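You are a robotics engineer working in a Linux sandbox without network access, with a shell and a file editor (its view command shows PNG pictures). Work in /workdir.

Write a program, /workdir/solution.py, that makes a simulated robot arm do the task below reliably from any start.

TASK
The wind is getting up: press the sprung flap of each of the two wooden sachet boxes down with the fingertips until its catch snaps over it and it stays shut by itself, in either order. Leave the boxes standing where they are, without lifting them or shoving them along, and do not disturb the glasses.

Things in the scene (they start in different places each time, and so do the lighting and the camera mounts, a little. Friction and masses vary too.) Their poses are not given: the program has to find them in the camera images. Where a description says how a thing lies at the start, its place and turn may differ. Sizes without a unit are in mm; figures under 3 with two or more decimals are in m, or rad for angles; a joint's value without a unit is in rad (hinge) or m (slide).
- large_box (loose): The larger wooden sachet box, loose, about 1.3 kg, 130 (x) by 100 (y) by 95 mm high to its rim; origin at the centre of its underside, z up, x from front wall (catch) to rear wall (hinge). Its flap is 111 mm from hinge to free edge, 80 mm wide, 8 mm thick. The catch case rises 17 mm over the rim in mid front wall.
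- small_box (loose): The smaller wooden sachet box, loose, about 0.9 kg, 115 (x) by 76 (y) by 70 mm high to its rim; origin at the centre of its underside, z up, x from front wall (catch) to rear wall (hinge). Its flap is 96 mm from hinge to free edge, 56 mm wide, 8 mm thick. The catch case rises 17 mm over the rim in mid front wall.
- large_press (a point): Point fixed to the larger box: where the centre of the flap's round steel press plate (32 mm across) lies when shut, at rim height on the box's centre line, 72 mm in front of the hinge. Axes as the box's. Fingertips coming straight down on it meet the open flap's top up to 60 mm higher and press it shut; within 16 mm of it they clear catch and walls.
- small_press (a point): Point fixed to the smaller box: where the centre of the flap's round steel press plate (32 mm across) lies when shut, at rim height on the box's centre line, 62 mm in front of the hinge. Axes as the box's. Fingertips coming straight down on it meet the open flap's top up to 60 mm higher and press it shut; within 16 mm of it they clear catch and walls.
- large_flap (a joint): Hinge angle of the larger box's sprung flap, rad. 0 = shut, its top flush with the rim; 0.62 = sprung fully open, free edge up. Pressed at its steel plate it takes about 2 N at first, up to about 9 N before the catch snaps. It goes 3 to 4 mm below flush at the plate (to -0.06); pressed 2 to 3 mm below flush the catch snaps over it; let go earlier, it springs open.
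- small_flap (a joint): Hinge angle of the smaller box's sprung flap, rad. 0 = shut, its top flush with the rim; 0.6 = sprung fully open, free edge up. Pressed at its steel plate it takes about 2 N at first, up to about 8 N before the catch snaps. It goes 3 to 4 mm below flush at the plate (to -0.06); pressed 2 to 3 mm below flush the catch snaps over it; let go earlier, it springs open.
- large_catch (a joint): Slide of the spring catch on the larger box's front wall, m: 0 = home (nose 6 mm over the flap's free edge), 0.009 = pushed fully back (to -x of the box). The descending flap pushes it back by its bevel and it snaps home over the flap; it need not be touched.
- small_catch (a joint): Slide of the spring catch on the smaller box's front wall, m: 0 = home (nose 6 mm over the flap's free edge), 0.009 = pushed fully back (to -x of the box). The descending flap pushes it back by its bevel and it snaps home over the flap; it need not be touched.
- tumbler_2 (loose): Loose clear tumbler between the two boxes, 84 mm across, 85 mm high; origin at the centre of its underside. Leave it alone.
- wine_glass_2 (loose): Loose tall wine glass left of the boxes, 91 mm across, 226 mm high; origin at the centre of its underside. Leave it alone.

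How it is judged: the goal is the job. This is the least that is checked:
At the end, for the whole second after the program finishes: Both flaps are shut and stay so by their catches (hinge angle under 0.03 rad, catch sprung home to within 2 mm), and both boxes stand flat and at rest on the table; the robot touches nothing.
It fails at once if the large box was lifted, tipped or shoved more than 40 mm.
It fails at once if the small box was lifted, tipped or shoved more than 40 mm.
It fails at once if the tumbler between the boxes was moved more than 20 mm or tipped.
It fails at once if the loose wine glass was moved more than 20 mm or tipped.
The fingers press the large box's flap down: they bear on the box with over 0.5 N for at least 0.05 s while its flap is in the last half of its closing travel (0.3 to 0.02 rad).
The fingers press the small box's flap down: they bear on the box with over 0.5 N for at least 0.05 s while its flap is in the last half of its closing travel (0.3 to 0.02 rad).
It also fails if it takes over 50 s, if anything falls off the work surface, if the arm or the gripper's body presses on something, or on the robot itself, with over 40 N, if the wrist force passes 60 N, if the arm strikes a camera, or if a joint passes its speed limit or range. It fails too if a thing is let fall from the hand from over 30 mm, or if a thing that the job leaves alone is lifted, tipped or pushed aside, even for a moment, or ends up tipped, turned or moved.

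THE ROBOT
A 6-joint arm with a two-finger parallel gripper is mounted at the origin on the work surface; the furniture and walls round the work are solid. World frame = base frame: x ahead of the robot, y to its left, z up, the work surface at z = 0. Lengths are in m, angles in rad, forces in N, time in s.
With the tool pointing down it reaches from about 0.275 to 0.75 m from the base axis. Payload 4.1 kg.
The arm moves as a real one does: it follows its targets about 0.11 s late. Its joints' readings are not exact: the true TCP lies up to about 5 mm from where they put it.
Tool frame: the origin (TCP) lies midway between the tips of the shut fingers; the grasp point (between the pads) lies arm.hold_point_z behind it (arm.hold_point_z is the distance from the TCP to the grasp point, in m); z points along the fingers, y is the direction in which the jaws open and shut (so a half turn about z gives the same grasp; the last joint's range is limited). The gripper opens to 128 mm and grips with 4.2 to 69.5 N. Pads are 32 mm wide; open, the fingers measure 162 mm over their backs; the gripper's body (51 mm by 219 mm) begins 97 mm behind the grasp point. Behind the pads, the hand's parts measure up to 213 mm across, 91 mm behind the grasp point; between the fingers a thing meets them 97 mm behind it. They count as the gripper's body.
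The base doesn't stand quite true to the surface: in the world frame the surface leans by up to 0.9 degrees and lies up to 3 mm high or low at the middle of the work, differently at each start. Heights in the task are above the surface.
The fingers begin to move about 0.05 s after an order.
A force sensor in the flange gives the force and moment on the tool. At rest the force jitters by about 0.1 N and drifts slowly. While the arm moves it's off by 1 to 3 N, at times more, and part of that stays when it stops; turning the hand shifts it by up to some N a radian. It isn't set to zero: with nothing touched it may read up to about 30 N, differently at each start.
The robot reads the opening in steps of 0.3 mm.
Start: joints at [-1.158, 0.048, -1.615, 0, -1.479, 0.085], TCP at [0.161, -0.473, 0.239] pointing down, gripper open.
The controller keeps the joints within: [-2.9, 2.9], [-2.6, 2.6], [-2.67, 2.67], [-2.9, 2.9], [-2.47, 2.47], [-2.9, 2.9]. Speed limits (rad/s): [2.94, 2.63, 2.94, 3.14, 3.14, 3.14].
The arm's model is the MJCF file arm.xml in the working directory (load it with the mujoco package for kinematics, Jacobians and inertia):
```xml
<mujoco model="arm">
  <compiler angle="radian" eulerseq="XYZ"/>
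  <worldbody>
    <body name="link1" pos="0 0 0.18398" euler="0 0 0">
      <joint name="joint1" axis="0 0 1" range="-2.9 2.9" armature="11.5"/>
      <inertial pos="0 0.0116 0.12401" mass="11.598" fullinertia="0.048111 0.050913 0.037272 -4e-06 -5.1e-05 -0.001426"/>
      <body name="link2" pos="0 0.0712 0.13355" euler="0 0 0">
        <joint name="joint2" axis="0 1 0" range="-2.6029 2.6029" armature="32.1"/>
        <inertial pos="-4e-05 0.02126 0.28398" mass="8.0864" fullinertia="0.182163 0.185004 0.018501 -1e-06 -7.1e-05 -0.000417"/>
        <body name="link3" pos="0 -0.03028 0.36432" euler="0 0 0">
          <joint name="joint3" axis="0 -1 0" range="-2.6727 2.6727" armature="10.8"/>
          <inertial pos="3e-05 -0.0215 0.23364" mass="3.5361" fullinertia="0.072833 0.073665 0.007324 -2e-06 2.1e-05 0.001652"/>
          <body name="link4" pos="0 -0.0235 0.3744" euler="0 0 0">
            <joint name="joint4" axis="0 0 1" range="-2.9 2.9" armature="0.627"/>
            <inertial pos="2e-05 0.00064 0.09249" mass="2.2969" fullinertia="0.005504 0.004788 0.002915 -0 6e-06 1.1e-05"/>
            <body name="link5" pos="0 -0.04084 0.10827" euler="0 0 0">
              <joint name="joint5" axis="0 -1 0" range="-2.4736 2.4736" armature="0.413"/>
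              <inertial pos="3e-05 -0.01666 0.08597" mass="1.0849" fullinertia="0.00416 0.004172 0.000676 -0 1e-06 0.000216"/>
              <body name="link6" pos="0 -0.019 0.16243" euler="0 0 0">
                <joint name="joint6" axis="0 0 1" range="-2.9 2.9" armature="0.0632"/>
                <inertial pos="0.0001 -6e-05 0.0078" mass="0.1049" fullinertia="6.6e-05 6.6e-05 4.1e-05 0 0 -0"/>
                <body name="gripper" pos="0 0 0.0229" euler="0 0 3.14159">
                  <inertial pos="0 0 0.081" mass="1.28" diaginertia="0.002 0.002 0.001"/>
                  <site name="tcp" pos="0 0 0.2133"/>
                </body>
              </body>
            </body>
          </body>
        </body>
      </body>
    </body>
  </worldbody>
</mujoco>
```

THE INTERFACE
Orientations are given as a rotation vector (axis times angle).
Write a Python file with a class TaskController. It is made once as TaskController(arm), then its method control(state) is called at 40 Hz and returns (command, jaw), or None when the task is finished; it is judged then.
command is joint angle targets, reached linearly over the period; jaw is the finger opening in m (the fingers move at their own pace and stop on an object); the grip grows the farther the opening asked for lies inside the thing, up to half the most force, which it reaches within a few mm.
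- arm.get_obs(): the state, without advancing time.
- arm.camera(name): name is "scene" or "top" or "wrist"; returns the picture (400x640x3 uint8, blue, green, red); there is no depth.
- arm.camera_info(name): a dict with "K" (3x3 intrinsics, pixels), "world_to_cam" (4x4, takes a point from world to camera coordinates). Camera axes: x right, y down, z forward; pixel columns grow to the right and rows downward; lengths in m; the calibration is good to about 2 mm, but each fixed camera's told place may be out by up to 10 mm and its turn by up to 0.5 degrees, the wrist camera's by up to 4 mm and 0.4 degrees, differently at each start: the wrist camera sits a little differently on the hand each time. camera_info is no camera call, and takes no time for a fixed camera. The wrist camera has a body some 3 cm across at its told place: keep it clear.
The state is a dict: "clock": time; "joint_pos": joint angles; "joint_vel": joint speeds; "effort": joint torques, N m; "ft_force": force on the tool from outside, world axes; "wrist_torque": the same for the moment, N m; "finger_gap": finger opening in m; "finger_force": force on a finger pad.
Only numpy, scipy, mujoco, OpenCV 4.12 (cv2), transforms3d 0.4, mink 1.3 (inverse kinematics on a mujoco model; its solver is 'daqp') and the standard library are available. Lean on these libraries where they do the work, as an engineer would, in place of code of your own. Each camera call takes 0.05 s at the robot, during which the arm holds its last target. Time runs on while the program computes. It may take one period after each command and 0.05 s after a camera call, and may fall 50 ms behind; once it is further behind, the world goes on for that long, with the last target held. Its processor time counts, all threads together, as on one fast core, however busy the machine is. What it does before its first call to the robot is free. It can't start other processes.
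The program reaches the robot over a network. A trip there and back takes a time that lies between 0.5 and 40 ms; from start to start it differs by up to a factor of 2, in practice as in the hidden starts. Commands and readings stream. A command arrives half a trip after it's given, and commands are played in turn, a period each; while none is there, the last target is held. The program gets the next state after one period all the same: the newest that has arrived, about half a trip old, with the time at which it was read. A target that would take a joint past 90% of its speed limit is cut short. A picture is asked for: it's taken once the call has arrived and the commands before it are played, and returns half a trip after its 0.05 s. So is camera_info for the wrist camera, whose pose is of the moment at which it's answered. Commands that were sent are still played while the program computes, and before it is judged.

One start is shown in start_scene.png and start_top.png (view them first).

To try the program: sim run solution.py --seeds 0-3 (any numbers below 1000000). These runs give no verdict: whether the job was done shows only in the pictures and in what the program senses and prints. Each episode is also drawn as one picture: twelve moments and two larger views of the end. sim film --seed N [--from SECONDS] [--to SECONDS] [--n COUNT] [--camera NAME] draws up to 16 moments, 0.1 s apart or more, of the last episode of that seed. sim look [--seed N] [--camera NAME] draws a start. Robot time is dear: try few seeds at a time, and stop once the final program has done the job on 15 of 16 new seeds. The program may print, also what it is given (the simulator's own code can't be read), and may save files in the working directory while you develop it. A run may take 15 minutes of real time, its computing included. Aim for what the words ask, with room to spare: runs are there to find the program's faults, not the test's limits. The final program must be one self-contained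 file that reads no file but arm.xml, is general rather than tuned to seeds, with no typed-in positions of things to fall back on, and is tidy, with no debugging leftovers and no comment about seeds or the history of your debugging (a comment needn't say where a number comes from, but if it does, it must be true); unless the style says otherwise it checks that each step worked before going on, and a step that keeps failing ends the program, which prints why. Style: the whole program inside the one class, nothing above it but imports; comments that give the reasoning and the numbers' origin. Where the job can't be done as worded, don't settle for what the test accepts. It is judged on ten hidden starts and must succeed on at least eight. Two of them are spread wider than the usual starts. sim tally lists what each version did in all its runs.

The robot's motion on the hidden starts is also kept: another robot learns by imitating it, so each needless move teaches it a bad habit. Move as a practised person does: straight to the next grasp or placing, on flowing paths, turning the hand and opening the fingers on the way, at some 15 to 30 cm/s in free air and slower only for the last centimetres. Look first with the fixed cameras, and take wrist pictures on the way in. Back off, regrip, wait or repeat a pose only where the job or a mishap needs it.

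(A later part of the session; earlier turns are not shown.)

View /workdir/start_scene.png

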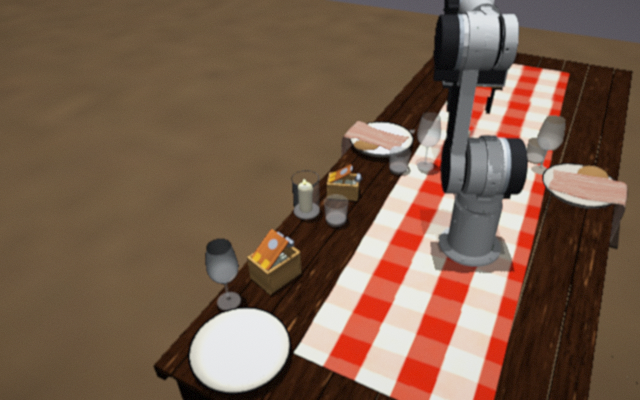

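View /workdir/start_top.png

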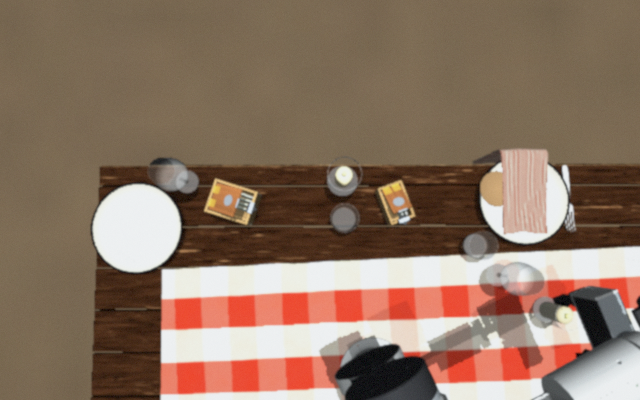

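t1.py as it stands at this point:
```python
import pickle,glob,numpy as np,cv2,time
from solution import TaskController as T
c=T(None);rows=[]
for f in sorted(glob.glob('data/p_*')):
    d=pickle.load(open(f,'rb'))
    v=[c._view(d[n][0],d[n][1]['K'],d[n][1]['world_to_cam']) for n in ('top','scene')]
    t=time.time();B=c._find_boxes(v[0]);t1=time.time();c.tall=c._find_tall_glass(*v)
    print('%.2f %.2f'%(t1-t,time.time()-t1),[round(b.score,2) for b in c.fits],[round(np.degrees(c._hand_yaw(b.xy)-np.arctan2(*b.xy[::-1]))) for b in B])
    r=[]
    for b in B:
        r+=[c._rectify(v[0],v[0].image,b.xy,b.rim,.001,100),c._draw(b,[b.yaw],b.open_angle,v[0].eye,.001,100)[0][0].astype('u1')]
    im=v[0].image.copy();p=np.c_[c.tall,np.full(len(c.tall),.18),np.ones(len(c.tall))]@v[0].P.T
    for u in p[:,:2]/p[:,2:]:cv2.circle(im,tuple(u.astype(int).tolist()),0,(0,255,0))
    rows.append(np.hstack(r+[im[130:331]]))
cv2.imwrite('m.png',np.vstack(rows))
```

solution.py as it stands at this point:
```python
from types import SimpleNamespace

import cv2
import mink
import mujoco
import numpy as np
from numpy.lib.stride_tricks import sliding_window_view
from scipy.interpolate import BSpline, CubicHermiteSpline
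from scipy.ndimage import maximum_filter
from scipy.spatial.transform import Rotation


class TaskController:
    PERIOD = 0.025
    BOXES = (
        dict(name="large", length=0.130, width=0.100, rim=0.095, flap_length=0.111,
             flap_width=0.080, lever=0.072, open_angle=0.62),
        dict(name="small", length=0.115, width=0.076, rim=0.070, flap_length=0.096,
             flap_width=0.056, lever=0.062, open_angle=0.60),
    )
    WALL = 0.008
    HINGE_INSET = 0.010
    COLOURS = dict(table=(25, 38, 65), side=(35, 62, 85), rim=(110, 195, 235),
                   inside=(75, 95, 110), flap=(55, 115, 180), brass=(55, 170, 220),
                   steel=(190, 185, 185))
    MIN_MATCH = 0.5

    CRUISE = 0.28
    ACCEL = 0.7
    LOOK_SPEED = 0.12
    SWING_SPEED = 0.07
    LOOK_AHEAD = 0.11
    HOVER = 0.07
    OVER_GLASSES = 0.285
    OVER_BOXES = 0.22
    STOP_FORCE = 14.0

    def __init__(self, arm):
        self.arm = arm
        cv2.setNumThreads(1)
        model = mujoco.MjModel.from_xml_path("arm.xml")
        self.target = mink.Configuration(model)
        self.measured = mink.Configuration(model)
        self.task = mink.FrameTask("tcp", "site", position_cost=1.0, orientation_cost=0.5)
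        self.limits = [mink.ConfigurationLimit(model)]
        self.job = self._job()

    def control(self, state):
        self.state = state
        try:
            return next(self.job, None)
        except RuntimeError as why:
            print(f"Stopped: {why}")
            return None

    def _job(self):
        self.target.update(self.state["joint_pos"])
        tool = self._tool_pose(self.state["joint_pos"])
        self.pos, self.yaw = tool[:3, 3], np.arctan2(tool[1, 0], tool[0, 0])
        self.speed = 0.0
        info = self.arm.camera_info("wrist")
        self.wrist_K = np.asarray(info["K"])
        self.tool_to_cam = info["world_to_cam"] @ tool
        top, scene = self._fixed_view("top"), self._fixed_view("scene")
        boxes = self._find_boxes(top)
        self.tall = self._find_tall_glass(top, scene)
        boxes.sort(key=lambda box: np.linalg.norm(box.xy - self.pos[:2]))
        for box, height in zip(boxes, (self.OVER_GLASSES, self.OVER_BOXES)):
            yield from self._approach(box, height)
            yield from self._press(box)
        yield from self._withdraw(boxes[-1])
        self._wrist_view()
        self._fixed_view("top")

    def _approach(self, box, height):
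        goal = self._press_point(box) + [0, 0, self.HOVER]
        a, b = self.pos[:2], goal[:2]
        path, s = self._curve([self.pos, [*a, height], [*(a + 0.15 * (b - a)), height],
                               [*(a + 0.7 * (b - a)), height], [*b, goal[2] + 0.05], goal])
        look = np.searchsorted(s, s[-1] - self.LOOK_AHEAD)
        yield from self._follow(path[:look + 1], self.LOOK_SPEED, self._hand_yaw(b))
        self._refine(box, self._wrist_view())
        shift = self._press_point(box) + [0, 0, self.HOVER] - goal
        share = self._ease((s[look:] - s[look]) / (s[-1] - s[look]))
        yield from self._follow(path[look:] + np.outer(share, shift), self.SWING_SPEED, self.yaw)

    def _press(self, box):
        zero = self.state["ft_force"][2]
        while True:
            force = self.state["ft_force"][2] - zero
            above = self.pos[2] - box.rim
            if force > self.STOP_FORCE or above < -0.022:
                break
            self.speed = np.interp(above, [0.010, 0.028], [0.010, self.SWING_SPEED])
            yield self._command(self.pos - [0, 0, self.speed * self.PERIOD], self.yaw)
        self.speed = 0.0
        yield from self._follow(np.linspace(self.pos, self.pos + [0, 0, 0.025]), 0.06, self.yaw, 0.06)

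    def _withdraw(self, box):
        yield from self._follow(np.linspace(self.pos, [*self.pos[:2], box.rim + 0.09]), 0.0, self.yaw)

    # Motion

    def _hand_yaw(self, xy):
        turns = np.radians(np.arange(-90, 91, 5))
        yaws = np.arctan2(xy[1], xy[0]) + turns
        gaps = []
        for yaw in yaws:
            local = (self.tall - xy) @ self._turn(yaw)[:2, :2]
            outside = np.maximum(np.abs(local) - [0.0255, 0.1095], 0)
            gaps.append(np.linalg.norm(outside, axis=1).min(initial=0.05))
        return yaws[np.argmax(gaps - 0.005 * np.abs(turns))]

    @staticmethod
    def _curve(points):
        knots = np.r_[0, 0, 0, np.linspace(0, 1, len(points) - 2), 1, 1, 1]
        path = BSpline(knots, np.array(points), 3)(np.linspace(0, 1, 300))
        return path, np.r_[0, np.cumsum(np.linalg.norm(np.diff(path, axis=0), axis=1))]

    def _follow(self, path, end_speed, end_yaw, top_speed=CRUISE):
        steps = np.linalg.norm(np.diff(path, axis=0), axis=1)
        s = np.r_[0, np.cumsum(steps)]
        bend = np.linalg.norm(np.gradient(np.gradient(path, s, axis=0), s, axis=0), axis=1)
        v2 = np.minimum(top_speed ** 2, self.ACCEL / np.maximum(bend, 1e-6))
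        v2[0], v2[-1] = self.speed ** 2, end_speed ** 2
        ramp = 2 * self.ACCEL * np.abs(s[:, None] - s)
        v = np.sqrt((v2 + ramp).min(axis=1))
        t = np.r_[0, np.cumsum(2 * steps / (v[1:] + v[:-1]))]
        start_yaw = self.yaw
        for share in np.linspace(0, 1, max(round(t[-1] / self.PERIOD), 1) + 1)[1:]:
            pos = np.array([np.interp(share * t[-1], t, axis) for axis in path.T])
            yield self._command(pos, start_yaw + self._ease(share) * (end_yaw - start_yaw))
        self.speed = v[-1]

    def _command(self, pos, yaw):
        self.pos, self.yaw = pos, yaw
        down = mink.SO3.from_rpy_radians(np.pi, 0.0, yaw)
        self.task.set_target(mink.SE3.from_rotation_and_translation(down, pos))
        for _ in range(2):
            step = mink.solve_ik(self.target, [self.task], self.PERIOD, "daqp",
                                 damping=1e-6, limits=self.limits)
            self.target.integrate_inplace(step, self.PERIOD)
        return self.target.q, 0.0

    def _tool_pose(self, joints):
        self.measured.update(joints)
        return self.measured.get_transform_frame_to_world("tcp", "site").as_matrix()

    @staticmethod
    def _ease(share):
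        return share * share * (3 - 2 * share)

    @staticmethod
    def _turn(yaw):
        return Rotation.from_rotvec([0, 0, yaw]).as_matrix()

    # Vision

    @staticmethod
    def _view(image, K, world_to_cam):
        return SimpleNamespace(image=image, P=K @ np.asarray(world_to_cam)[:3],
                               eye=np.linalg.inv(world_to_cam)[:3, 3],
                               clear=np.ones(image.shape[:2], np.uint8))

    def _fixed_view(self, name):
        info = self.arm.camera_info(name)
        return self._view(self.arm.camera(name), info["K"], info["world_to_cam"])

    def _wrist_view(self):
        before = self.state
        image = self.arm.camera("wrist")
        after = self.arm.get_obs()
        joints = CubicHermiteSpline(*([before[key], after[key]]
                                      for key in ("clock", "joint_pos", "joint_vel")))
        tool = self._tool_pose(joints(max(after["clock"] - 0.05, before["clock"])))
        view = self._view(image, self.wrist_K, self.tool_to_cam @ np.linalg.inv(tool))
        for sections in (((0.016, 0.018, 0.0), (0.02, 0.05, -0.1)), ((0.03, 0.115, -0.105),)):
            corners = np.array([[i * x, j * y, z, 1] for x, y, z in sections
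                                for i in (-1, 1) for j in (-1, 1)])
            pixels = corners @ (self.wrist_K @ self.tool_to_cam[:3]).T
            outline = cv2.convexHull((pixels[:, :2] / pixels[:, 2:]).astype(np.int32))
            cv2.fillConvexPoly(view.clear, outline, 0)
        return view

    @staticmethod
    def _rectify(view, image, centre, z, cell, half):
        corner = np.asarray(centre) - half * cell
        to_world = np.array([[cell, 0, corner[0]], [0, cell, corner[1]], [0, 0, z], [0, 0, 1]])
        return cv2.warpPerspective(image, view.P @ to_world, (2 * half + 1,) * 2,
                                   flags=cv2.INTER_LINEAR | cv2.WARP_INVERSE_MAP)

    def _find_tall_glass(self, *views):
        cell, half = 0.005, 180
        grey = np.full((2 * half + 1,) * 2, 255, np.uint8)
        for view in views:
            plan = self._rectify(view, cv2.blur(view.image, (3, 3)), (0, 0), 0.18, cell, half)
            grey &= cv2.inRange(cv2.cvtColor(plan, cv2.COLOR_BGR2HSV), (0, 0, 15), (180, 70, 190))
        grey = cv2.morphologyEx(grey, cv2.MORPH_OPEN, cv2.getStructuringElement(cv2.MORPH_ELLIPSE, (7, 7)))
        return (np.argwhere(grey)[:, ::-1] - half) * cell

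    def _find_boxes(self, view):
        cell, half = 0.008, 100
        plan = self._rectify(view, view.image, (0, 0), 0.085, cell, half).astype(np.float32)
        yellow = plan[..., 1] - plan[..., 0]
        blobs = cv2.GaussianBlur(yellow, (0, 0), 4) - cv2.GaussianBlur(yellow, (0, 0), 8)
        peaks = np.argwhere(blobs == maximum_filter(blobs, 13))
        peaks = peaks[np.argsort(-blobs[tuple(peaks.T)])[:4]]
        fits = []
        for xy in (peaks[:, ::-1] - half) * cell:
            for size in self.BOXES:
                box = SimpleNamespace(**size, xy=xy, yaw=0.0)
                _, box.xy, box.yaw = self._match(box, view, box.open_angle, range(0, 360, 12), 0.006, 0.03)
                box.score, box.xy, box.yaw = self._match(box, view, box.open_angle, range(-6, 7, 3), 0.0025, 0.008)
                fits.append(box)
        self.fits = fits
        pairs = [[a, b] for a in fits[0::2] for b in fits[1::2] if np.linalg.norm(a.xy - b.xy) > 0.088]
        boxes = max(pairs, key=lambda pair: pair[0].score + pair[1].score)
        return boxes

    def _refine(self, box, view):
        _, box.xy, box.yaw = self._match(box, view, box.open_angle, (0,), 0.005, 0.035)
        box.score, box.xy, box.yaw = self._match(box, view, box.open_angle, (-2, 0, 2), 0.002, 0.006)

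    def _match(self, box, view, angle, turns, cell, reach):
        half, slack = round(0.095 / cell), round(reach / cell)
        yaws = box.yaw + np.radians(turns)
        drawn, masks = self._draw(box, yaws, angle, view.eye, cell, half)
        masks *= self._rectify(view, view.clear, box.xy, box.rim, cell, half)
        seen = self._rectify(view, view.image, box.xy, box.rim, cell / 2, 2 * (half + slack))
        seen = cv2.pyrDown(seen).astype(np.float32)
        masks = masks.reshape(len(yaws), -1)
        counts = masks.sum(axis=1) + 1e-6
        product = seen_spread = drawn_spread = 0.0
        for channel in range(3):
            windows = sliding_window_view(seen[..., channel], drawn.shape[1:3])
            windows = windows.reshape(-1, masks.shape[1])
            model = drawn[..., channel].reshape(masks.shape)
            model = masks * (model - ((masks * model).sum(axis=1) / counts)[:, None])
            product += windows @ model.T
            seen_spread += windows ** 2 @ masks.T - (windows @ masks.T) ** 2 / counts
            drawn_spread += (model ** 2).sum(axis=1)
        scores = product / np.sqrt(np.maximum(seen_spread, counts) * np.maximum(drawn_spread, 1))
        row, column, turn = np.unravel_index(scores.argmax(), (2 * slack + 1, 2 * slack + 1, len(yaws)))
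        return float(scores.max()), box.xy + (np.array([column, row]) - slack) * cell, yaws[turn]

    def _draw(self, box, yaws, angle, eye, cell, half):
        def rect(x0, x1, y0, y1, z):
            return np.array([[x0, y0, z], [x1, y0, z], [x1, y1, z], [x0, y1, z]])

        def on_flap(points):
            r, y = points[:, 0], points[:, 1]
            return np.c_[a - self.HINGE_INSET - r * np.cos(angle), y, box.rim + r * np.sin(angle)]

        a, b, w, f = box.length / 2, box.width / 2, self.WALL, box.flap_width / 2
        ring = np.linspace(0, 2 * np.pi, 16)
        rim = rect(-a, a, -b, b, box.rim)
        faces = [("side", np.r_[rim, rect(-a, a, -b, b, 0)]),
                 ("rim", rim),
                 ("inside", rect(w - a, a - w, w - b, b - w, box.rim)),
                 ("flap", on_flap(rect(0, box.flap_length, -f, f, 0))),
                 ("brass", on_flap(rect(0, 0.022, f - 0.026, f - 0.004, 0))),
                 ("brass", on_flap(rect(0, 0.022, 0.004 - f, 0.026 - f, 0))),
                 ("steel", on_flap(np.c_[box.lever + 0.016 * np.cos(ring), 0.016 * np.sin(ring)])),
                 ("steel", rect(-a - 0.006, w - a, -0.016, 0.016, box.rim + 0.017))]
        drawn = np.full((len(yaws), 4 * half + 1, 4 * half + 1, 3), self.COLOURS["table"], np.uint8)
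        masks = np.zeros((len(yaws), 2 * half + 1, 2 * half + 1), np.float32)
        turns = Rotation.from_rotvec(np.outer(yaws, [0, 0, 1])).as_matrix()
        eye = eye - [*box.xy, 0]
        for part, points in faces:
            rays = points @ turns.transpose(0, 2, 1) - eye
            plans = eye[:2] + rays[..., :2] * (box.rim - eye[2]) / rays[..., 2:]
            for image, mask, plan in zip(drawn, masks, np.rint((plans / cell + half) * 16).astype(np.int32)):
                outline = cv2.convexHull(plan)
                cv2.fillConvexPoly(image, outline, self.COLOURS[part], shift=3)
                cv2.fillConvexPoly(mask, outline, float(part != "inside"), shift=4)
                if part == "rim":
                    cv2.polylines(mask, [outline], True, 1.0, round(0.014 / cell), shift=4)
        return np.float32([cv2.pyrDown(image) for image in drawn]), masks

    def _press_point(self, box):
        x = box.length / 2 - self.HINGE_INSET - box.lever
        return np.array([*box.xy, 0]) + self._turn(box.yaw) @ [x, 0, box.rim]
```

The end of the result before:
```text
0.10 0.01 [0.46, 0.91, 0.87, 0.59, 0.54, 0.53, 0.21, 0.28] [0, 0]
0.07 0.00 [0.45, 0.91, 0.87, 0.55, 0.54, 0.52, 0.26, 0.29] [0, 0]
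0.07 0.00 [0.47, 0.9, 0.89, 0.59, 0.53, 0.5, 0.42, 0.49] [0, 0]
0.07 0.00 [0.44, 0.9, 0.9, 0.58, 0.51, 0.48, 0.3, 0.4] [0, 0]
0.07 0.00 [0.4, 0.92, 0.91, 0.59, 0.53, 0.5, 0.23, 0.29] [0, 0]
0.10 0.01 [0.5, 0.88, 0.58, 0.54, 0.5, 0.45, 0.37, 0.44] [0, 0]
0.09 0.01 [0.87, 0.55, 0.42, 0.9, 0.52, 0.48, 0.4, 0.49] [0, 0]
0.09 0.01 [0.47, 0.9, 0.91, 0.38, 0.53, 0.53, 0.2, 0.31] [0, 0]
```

```bash
cd /workdir; cat > t2.py <<'E'
import pickle,glob,numpy as np,cv2,time
from solution import TaskController as T
class U(T):
    def _match(s,b,*a):
        if not hasattr(b,'xy0'): b.xy0=b.xy
        return super()._match(b,*a)
c=U(None)
I=[pickle.load(open(f,'rb'))['top'] for f in sorted(glob.glob('data/p_*'))]
print([round(np.linalg.inv(i[1]['world_to_cam'])[2,3],3) for i in I])
info=I[3][1]
for n,(im,info) in enumerate(I+[(cv2.imread(f'looks/top_{s}.png'),info) for s in range(8,56)]):
    v=c._view(im,info['K'],info['world_to_cam'])
    try:B=c._find_boxes(v)
    except RuntimeError as e: print(n,e);continue
    print(n,[(round(b.score,2),int(abs(b.xy-b.xy0).max()*1e3)) for b in B],[round(b.score,2) for b in getattr(c,'fits',[])])
E
OMP_NUM_THREADS=1 python3 t2.py | head -9; sed -i 's/0.006, 0.03)/0.006, 0.048)/' solution.py;OMP_NUM_THREADS=1 python3 t2.py
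```

```text
[np.float64(1.388), np.float64(1.415), np.float64(1.39), np.float64(1.4), np.float64(1.388), np.float64(1.422), np.float64(1.413), np.float64(1.423)]
0 [(0.87, 37), (0.91, 29)] [0.46, 0.91, 0.87, 0.59, 0.54, 0.53, 0.21, 0.28]
1 [(0.87, 37), (0.91, 29)] [0.45, 0.91, 0.87, 0.55, 0.54, 0.52, 0.26, 0.29]
2 [(0.89, 37), (0.9, 24)] [0.47, 0.9, 0.89, 0.59, 0.53, 0.5, 0.42, 0.49]
3 [(0.9, 32), (0.9, 27)] [0.44, 0.9, 0.9, 0.58, 0.51, 0.48, 0.3, 0.4]
4 [(0.91, 37), (0.92, 32)] [0.4, 0.92, 0.91, 0.59, 0.53, 0.5, 0.23, 0.29]
5 [(0.58, 37), (0.88, 27)] [0.5, 0.88, 0.58, 0.54, 0.5, 0.45, 0.37, 0.44]
6 [(0.87, 37), (0.9, 35)] [0.87, 0.55, 0.42, 0.9, 0.52, 0.48, 0.4, 0.49]
7 [(0.91, 35), (0.9, 32)] [0.47, 0.9, 0.91, 0.38, 0.53, 0.53, 0.2, 0.31]
[np.float64(1.388), np.float64(1.415), np.float64(1.39), np.float64(1.4), np.float64(1.388), np.float64(1.422), np.float64(1.413), np.float64(1.423)]
0 [(0.9, 39), (0.91, 29)] [0.46, 0.91, 0.9, 0.6, 0.54, 0.53, 0.21, 0.3]
1 [(0.9, 39), (0.91, 29)] [0.45, 0.91, 0.9, 0.43, 0.54, 0.53, 0.29, 0.29]
2 [(0.89, 36), (0.9, 24)] [0.47, 0.9, 0.89, 0.59, 0.53, 0.52, 0.42, 0.49]
3 [(0.9, 33), (0.9, 27)] [0.44, 0.9, 0.9, 0.4, 0.51, 0.51, 0.35, 0.5]
4 [(0.91, 36), (0.92, 32)] [0.4, 0.92, 0.91, 0.59, 0.53, 0.52, 0.39, 0.41]
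5 [(0.82, 44), (0.88, 27)] [0.5, 0.88, 0.82, 0.55, 0.5, 0.45, 0.37, 0.5]
6 [(0.88, 38), (0.89, 36)] [0.88, 0.52, 0.42, 0.89, 0.52, 0.45, 0.4, 0.49]
7 [(0.9, 33), (0.9, 32)] [0.47, 0.9, 0.9, 0.47, 0.53, 0.54, 0.32, 0.41]
8 [(0.9, 36), (0.9, 23)] [0.51, 0.9, 0.9, 0.62, 0.53, 0.52, 0.42, 0.43]
9 [(0.91, 32), (0.88, 29)] [0.91, 0.62, 0.44, 0.88, 0.53, 0.47, 0.31, 0.46]
10 [(0.89, 27), (0.9, 30)] [0.89, 0.63, 0.49, 0.9, 0.51, 0.46, 0.3, 0.39]
11 [(0.85, 39), (0.87, 30)] [0.51, 0.87, 0.85, 0.54, 0.52, 0.51, 0.33, 0.38]
12 [(0.88, 33), (0.89, 33)] [0.88, 0.62, 0.45, 0.89, 0.51, 0.45, 0.33, 0.34]
13 [(0.9, 45), (0.92, 36)] [0.46, 0.92, 0.9, 0.57, 0.52, 0.46, 0.51, 0.59]
14 [(0.83, 27), (0.86, 27)] [0.83, 0.61, 0.42, 0.86, 0.51, 0.44, 0.39, 0.36]
15 [(0.9, 30), (0.9, 33)] [0.9, 0.55, 0.49, 0.9, 0.55, 0.54, 0.33, 0.35]
16 [(0.89, 33), (0.91, 26)] [0.89, 0.48, 0.38, 0.91, 0.53, 0.53, 0.35, 0.4]
17 [(0.87, 26), (0.92, 27)] [0.87, 0.57, 0.47, 0.92, 0.52, 0.53, 0.3, 0.45]
18 [(0.87, 32), (0.86, 30)] [0.87, 0.6, 0.4, 0.86, 0.52, 0.46, 0.32, 0.35]
19 [(0.88, 36), (0.88, 24)] [0.88, 0.65, 0.42, 0.88, 0.51, 0.46, 0.48, 0.48]
20 [(0.81, 42), (0.84, 32)] [0.5, 0.47, 0.4, 0.84, 0.81, 0.52, 0.37, 0.5]
21 [(0.88, 36), (0.86, 33)] [0.88, 0.56, 0.4, 0.86, 0.52, 0.46, 0.41, 0.47]
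22 [(0.87, 32), (0.9, 30)] [0.87, 0.57, 0.37, 0.9, 0.54, 0.53, 0.4, 0.44]
23 [(0.82, 38), (0.81, 21)] [0.82, 0.55, 0.43, 0.81, 0.48, 0.49, 0.31, 0.47]
24 [(0.91, 38), (0.9, 24)] [0.91, 0.57, 0.47, 0.9, 0.55, 0.54, 0.27, 0.23]
25 [(0.89, 38), (0.85, 27)] [0.89, 0.53, 0.41, 0.85, 0.5, 0.51, 0.32, 0.47]
26 [(0.87, 32), (0.88, 32)] [0.87, 0.58, 0.49, 0.88, 0.5, 0.46, 0.34, 0.4]
27 [(0.9, 26), (0.87, 33)] [0.42, 0.87, 0.9, 0.6, 0.51, 0.5, 0.44, 0.5]
28 [(0.88, 33), (0.9, 33)] [0.47, 0.9, 0.88, 0.59, 0.51, 0.52, 0.35, 0.42]
29 [(0.9, 33), (0.9, 30)] [0.9, 0.6, 0.5, 0.9, 0.52, 0.47, 0.47, 0.53]
30 [(0.82, 27), (0.86, 32)] [0.82, 0.56, 0.5, 0.86, 0.53, 0.46, 0.42, 0.45]
31 [(0.86, 45), (0.88, 27)] [0.86, 0.55, 0.4, 0.88, 0.52, 0.49, 0.43, 0.45]
32 [(0.88, 27), (0.91, 32)] [0.88, 0.58, 0.5, 0.91, 0.53, 0.53, 0.32, 0.35]
33 [(0.87, 36), (0.88, 32)] [0.87, 0.58, 0.41, 0.88, 0.55, 0.54, 0.33, 0.39]
34 [(0.9, 32), (0.91, 26)] [0.9, 0.53, 0.48, 0.91, 0.54, 0.52, 0.28, 0.39]
35 [(0.86, 32), (0.88, 26)] [0.43, 0.88, 0.86, 0.49, 0.5, 0.45, 0.46, 0.63]
36 [(0.91, 36), (0.92, 20)] [0.91, 0.56, 0.42, 0.92, 0.53, 0.53, 0.28, 0.36]
37 [(0.91, 27), (0.9, 26)] [0.91, 0.61, 0.43, 0.9, 0.53, 0.47, 0.31, 0.35]
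38 [(0.9, 27), (0.91, 23)] [0.9, 0.6, 0.48, 0.91, 0.52, 0.52, 0.23, 0.31]
39 [(0.9, 42), (0.9, 27)] [0.9, 0.62, 0.41, 0.9, 0.53, 0.53, 0.29, 0.27]
40 [(0.89, 38), (0.88, 33)] [0.89, 0.53, 0.48, 0.88, 0.52, 0.46, 0.32, 0.46]
41 [(0.9, 32), (0.89, 27)] [0.9, 0.59, 0.43, 0.89, 0.51, 0.46, 0.22, 0.32]
42 [(0.88, 36), (0.9, 30)] [0.88, 0.58, 0.45, 0.9, 0.52, 0.52, 0.2, 0.31]
43 [(0.9, 26), (0.92, 32)] [0.5, 0.92, 0.9, 0.64, 0.52, 0.53, 0.26, 0.31]
44 [(0.9, 32), (0.88, 29)] [0.9, 0.63, 0.51, 0.88, 0.52, 0.47, 0.47, 0.52]
45 [(0.82, 41), (0.84, 24)] [0.46, 0.84, 0.82, 0.54, 0.51, 0.52, 0.27, 0.34]
46 [(0.9, 36), (0.9, 30)] [0.54, 0.9, 0.9, 0.58, 0.55, 0.52, 0.3, 0.25]
47 [(0.91, 38), (0.91, 32)] [0.5, 0.91, 0.91, 0.6, 0.53, 0.51, 0.29, 0.37]
48 [(0.85, 30), (0.86, 30)] [0.85, 0.57, 0.43, 0.86, 0.5, 0.47, 0.43, 0.4]
49 [(0.87, 32), (0.88, 21)] [0.87, 0.6, 0.49, 0.88, 0.53, 0.46, 0.32, 0.41]
50 [(0.84, 32), (0.84, 24)] [0.84, 0.5, 0.48, 0.84, 0.49, 0.45, 0.37, 0.38]
51 [(0.88, 48), (0.92, 30)] [0.45, 0.92, 0.88, 0.4, 0.52, 0.5, 0.38, 0.44]
52 [(0.79, 26), (0.85, 18)] [0.79, 0.58, 0.45, 0.85, 0.5, 0.49, 0.3, 0.41]
53 [(0.86, 33), (0.89, 27)] [0.86, 0.59, 0.44, 0.89, 0.52, 0.52, 0.53, 0.48]
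54 [(0.86, 39), (0.89, 36)] [0.41, 0.89, 0.86, 0.59, 0.52, 0.46, 0.33, 0.34]
55 [(0.89, 38), (0.9, 27)] [0.89, 0.6, 0.49, 0.9, 0.51, 0.5, 0.55, 0.51]
```

```bash
cd /workdir; sed 's/(round(b.score,2),int(abs(b.xy-b.xy0).max()\*1e3))/(b.xy0.round(3),b.xy.round(3))/' t2.py > t3.py; OMP_NUM_THREADS=1 python3 t3.py 2>/dev/null| head -9; OMP_NUM_THREADS=1 python3 t1.py
```

View /workdir/m.png

```text
[np.float64(1.388), np.float64(1.415), np.float64(1.39), np.float64(1.4), np.float64(1.388), np.float64(1.422), np.float64(1.413), np.float64(1.423)]
0 [(array([0.56 , 0.296]), array([0.52, 0.31])), (array([ 0.464, -0.12 ]), array([ 0.494, -0.142]))] [0.46, 0.91, 0.9, 0.6, 0.54, 0.53, 0.21, 0.3]
1 [(array([ 0.44 , -0.112]), array([ 0.428, -0.073])), (array([0.464, 0.384]), array([0.434, 0.404]))] [0.45, 0.91, 0.9, 0.43, 0.54, 0.53, 0.29, 0.29]
2 [(array([ 0.52 , -0.024]), array([ 0.512, -0.06 ])), (array([0.52 , 0.384]), array([0.496, 0.392]))] [0.47, 0.9, 0.89, 0.59, 0.53, 0.52, 0.42, 0.49]
3 [(array([0.48 , 0.256]), array([0.472, 0.29 ])), (array([ 0.448, -0.056]), array([ 0.476, -0.074]))] [0.44, 0.9, 0.9, 0.4, 0.51, 0.51, 0.35, 0.5]
4 [(array([ 0.528, -0.088]), array([ 0.492, -0.078])), (array([0.504, 0.248]), array([0.536, 0.262]))] [0.4, 0.92, 0.91, 0.59, 0.53, 0.52, 0.39, 0.41]
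5 [(array([0.584, 0.224]), array([0.54 , 0.234])), (array([ 0.416, -0.168]), array([ 0.444, -0.19 ]))] [0.5, 0.88, 0.82, 0.55, 0.5, 0.45, 0.37, 0.5]
6 [(array([ 0.424, -0.096]), array([ 0.462, -0.084])), (array([0.488, 0.216]), array([0.524, 0.222]))] [0.88, 0.52, 0.42, 0.89, 0.52, 0.45, 0.4, 0.49]
7 [(array([0.536, 0.4  ]), array([0.51 , 0.366])), (array([ 0.544, -0.128]), array([ 0.548, -0.16 ]))] [0.47, 0.9, 0.9, 0.47, 0.53, 0.54, 0.32, 0.41]
0.12 0.01 [0.46, 0.91, 0.9, 0.6, 0.54, 0.53, 0.21, 0.3] [0, 0]
0.13 0.01 [0.45, 0.91, 0.9, 0.43, 0.54, 0.53, 0.29, 0.29] [0, 0]
0.12 0.01 [0.47, 0.9, 0.89, 0.59, 0.53, 0.52, 0.42, 0.49] [0, 0]
0.12 0.01 [0.44, 0.9, 0.9, 0.4, 0.51, 0.51, 0.35, 0.5] [0, 0]
0.12 0.01 [0.4, 0.92, 0.91, 0.59, 0.53, 0.52, 0.39, 0.41] [0, 0]
0.12 0.01 [0.5, 0.88, 0.82, 0.55, 0.5, 0.45, 0.37, 0.5] [0, 0]
0.13 0.01 [0.88, 0.52, 0.42, 0.89, 0.52, 0.45, 0.4, 0.49] [0, 0]
0.13 0.01 [0.47, 0.9, 0.9, 0.47, 0.53, 0.54, 0.32, 0.41] [0, 0]
```

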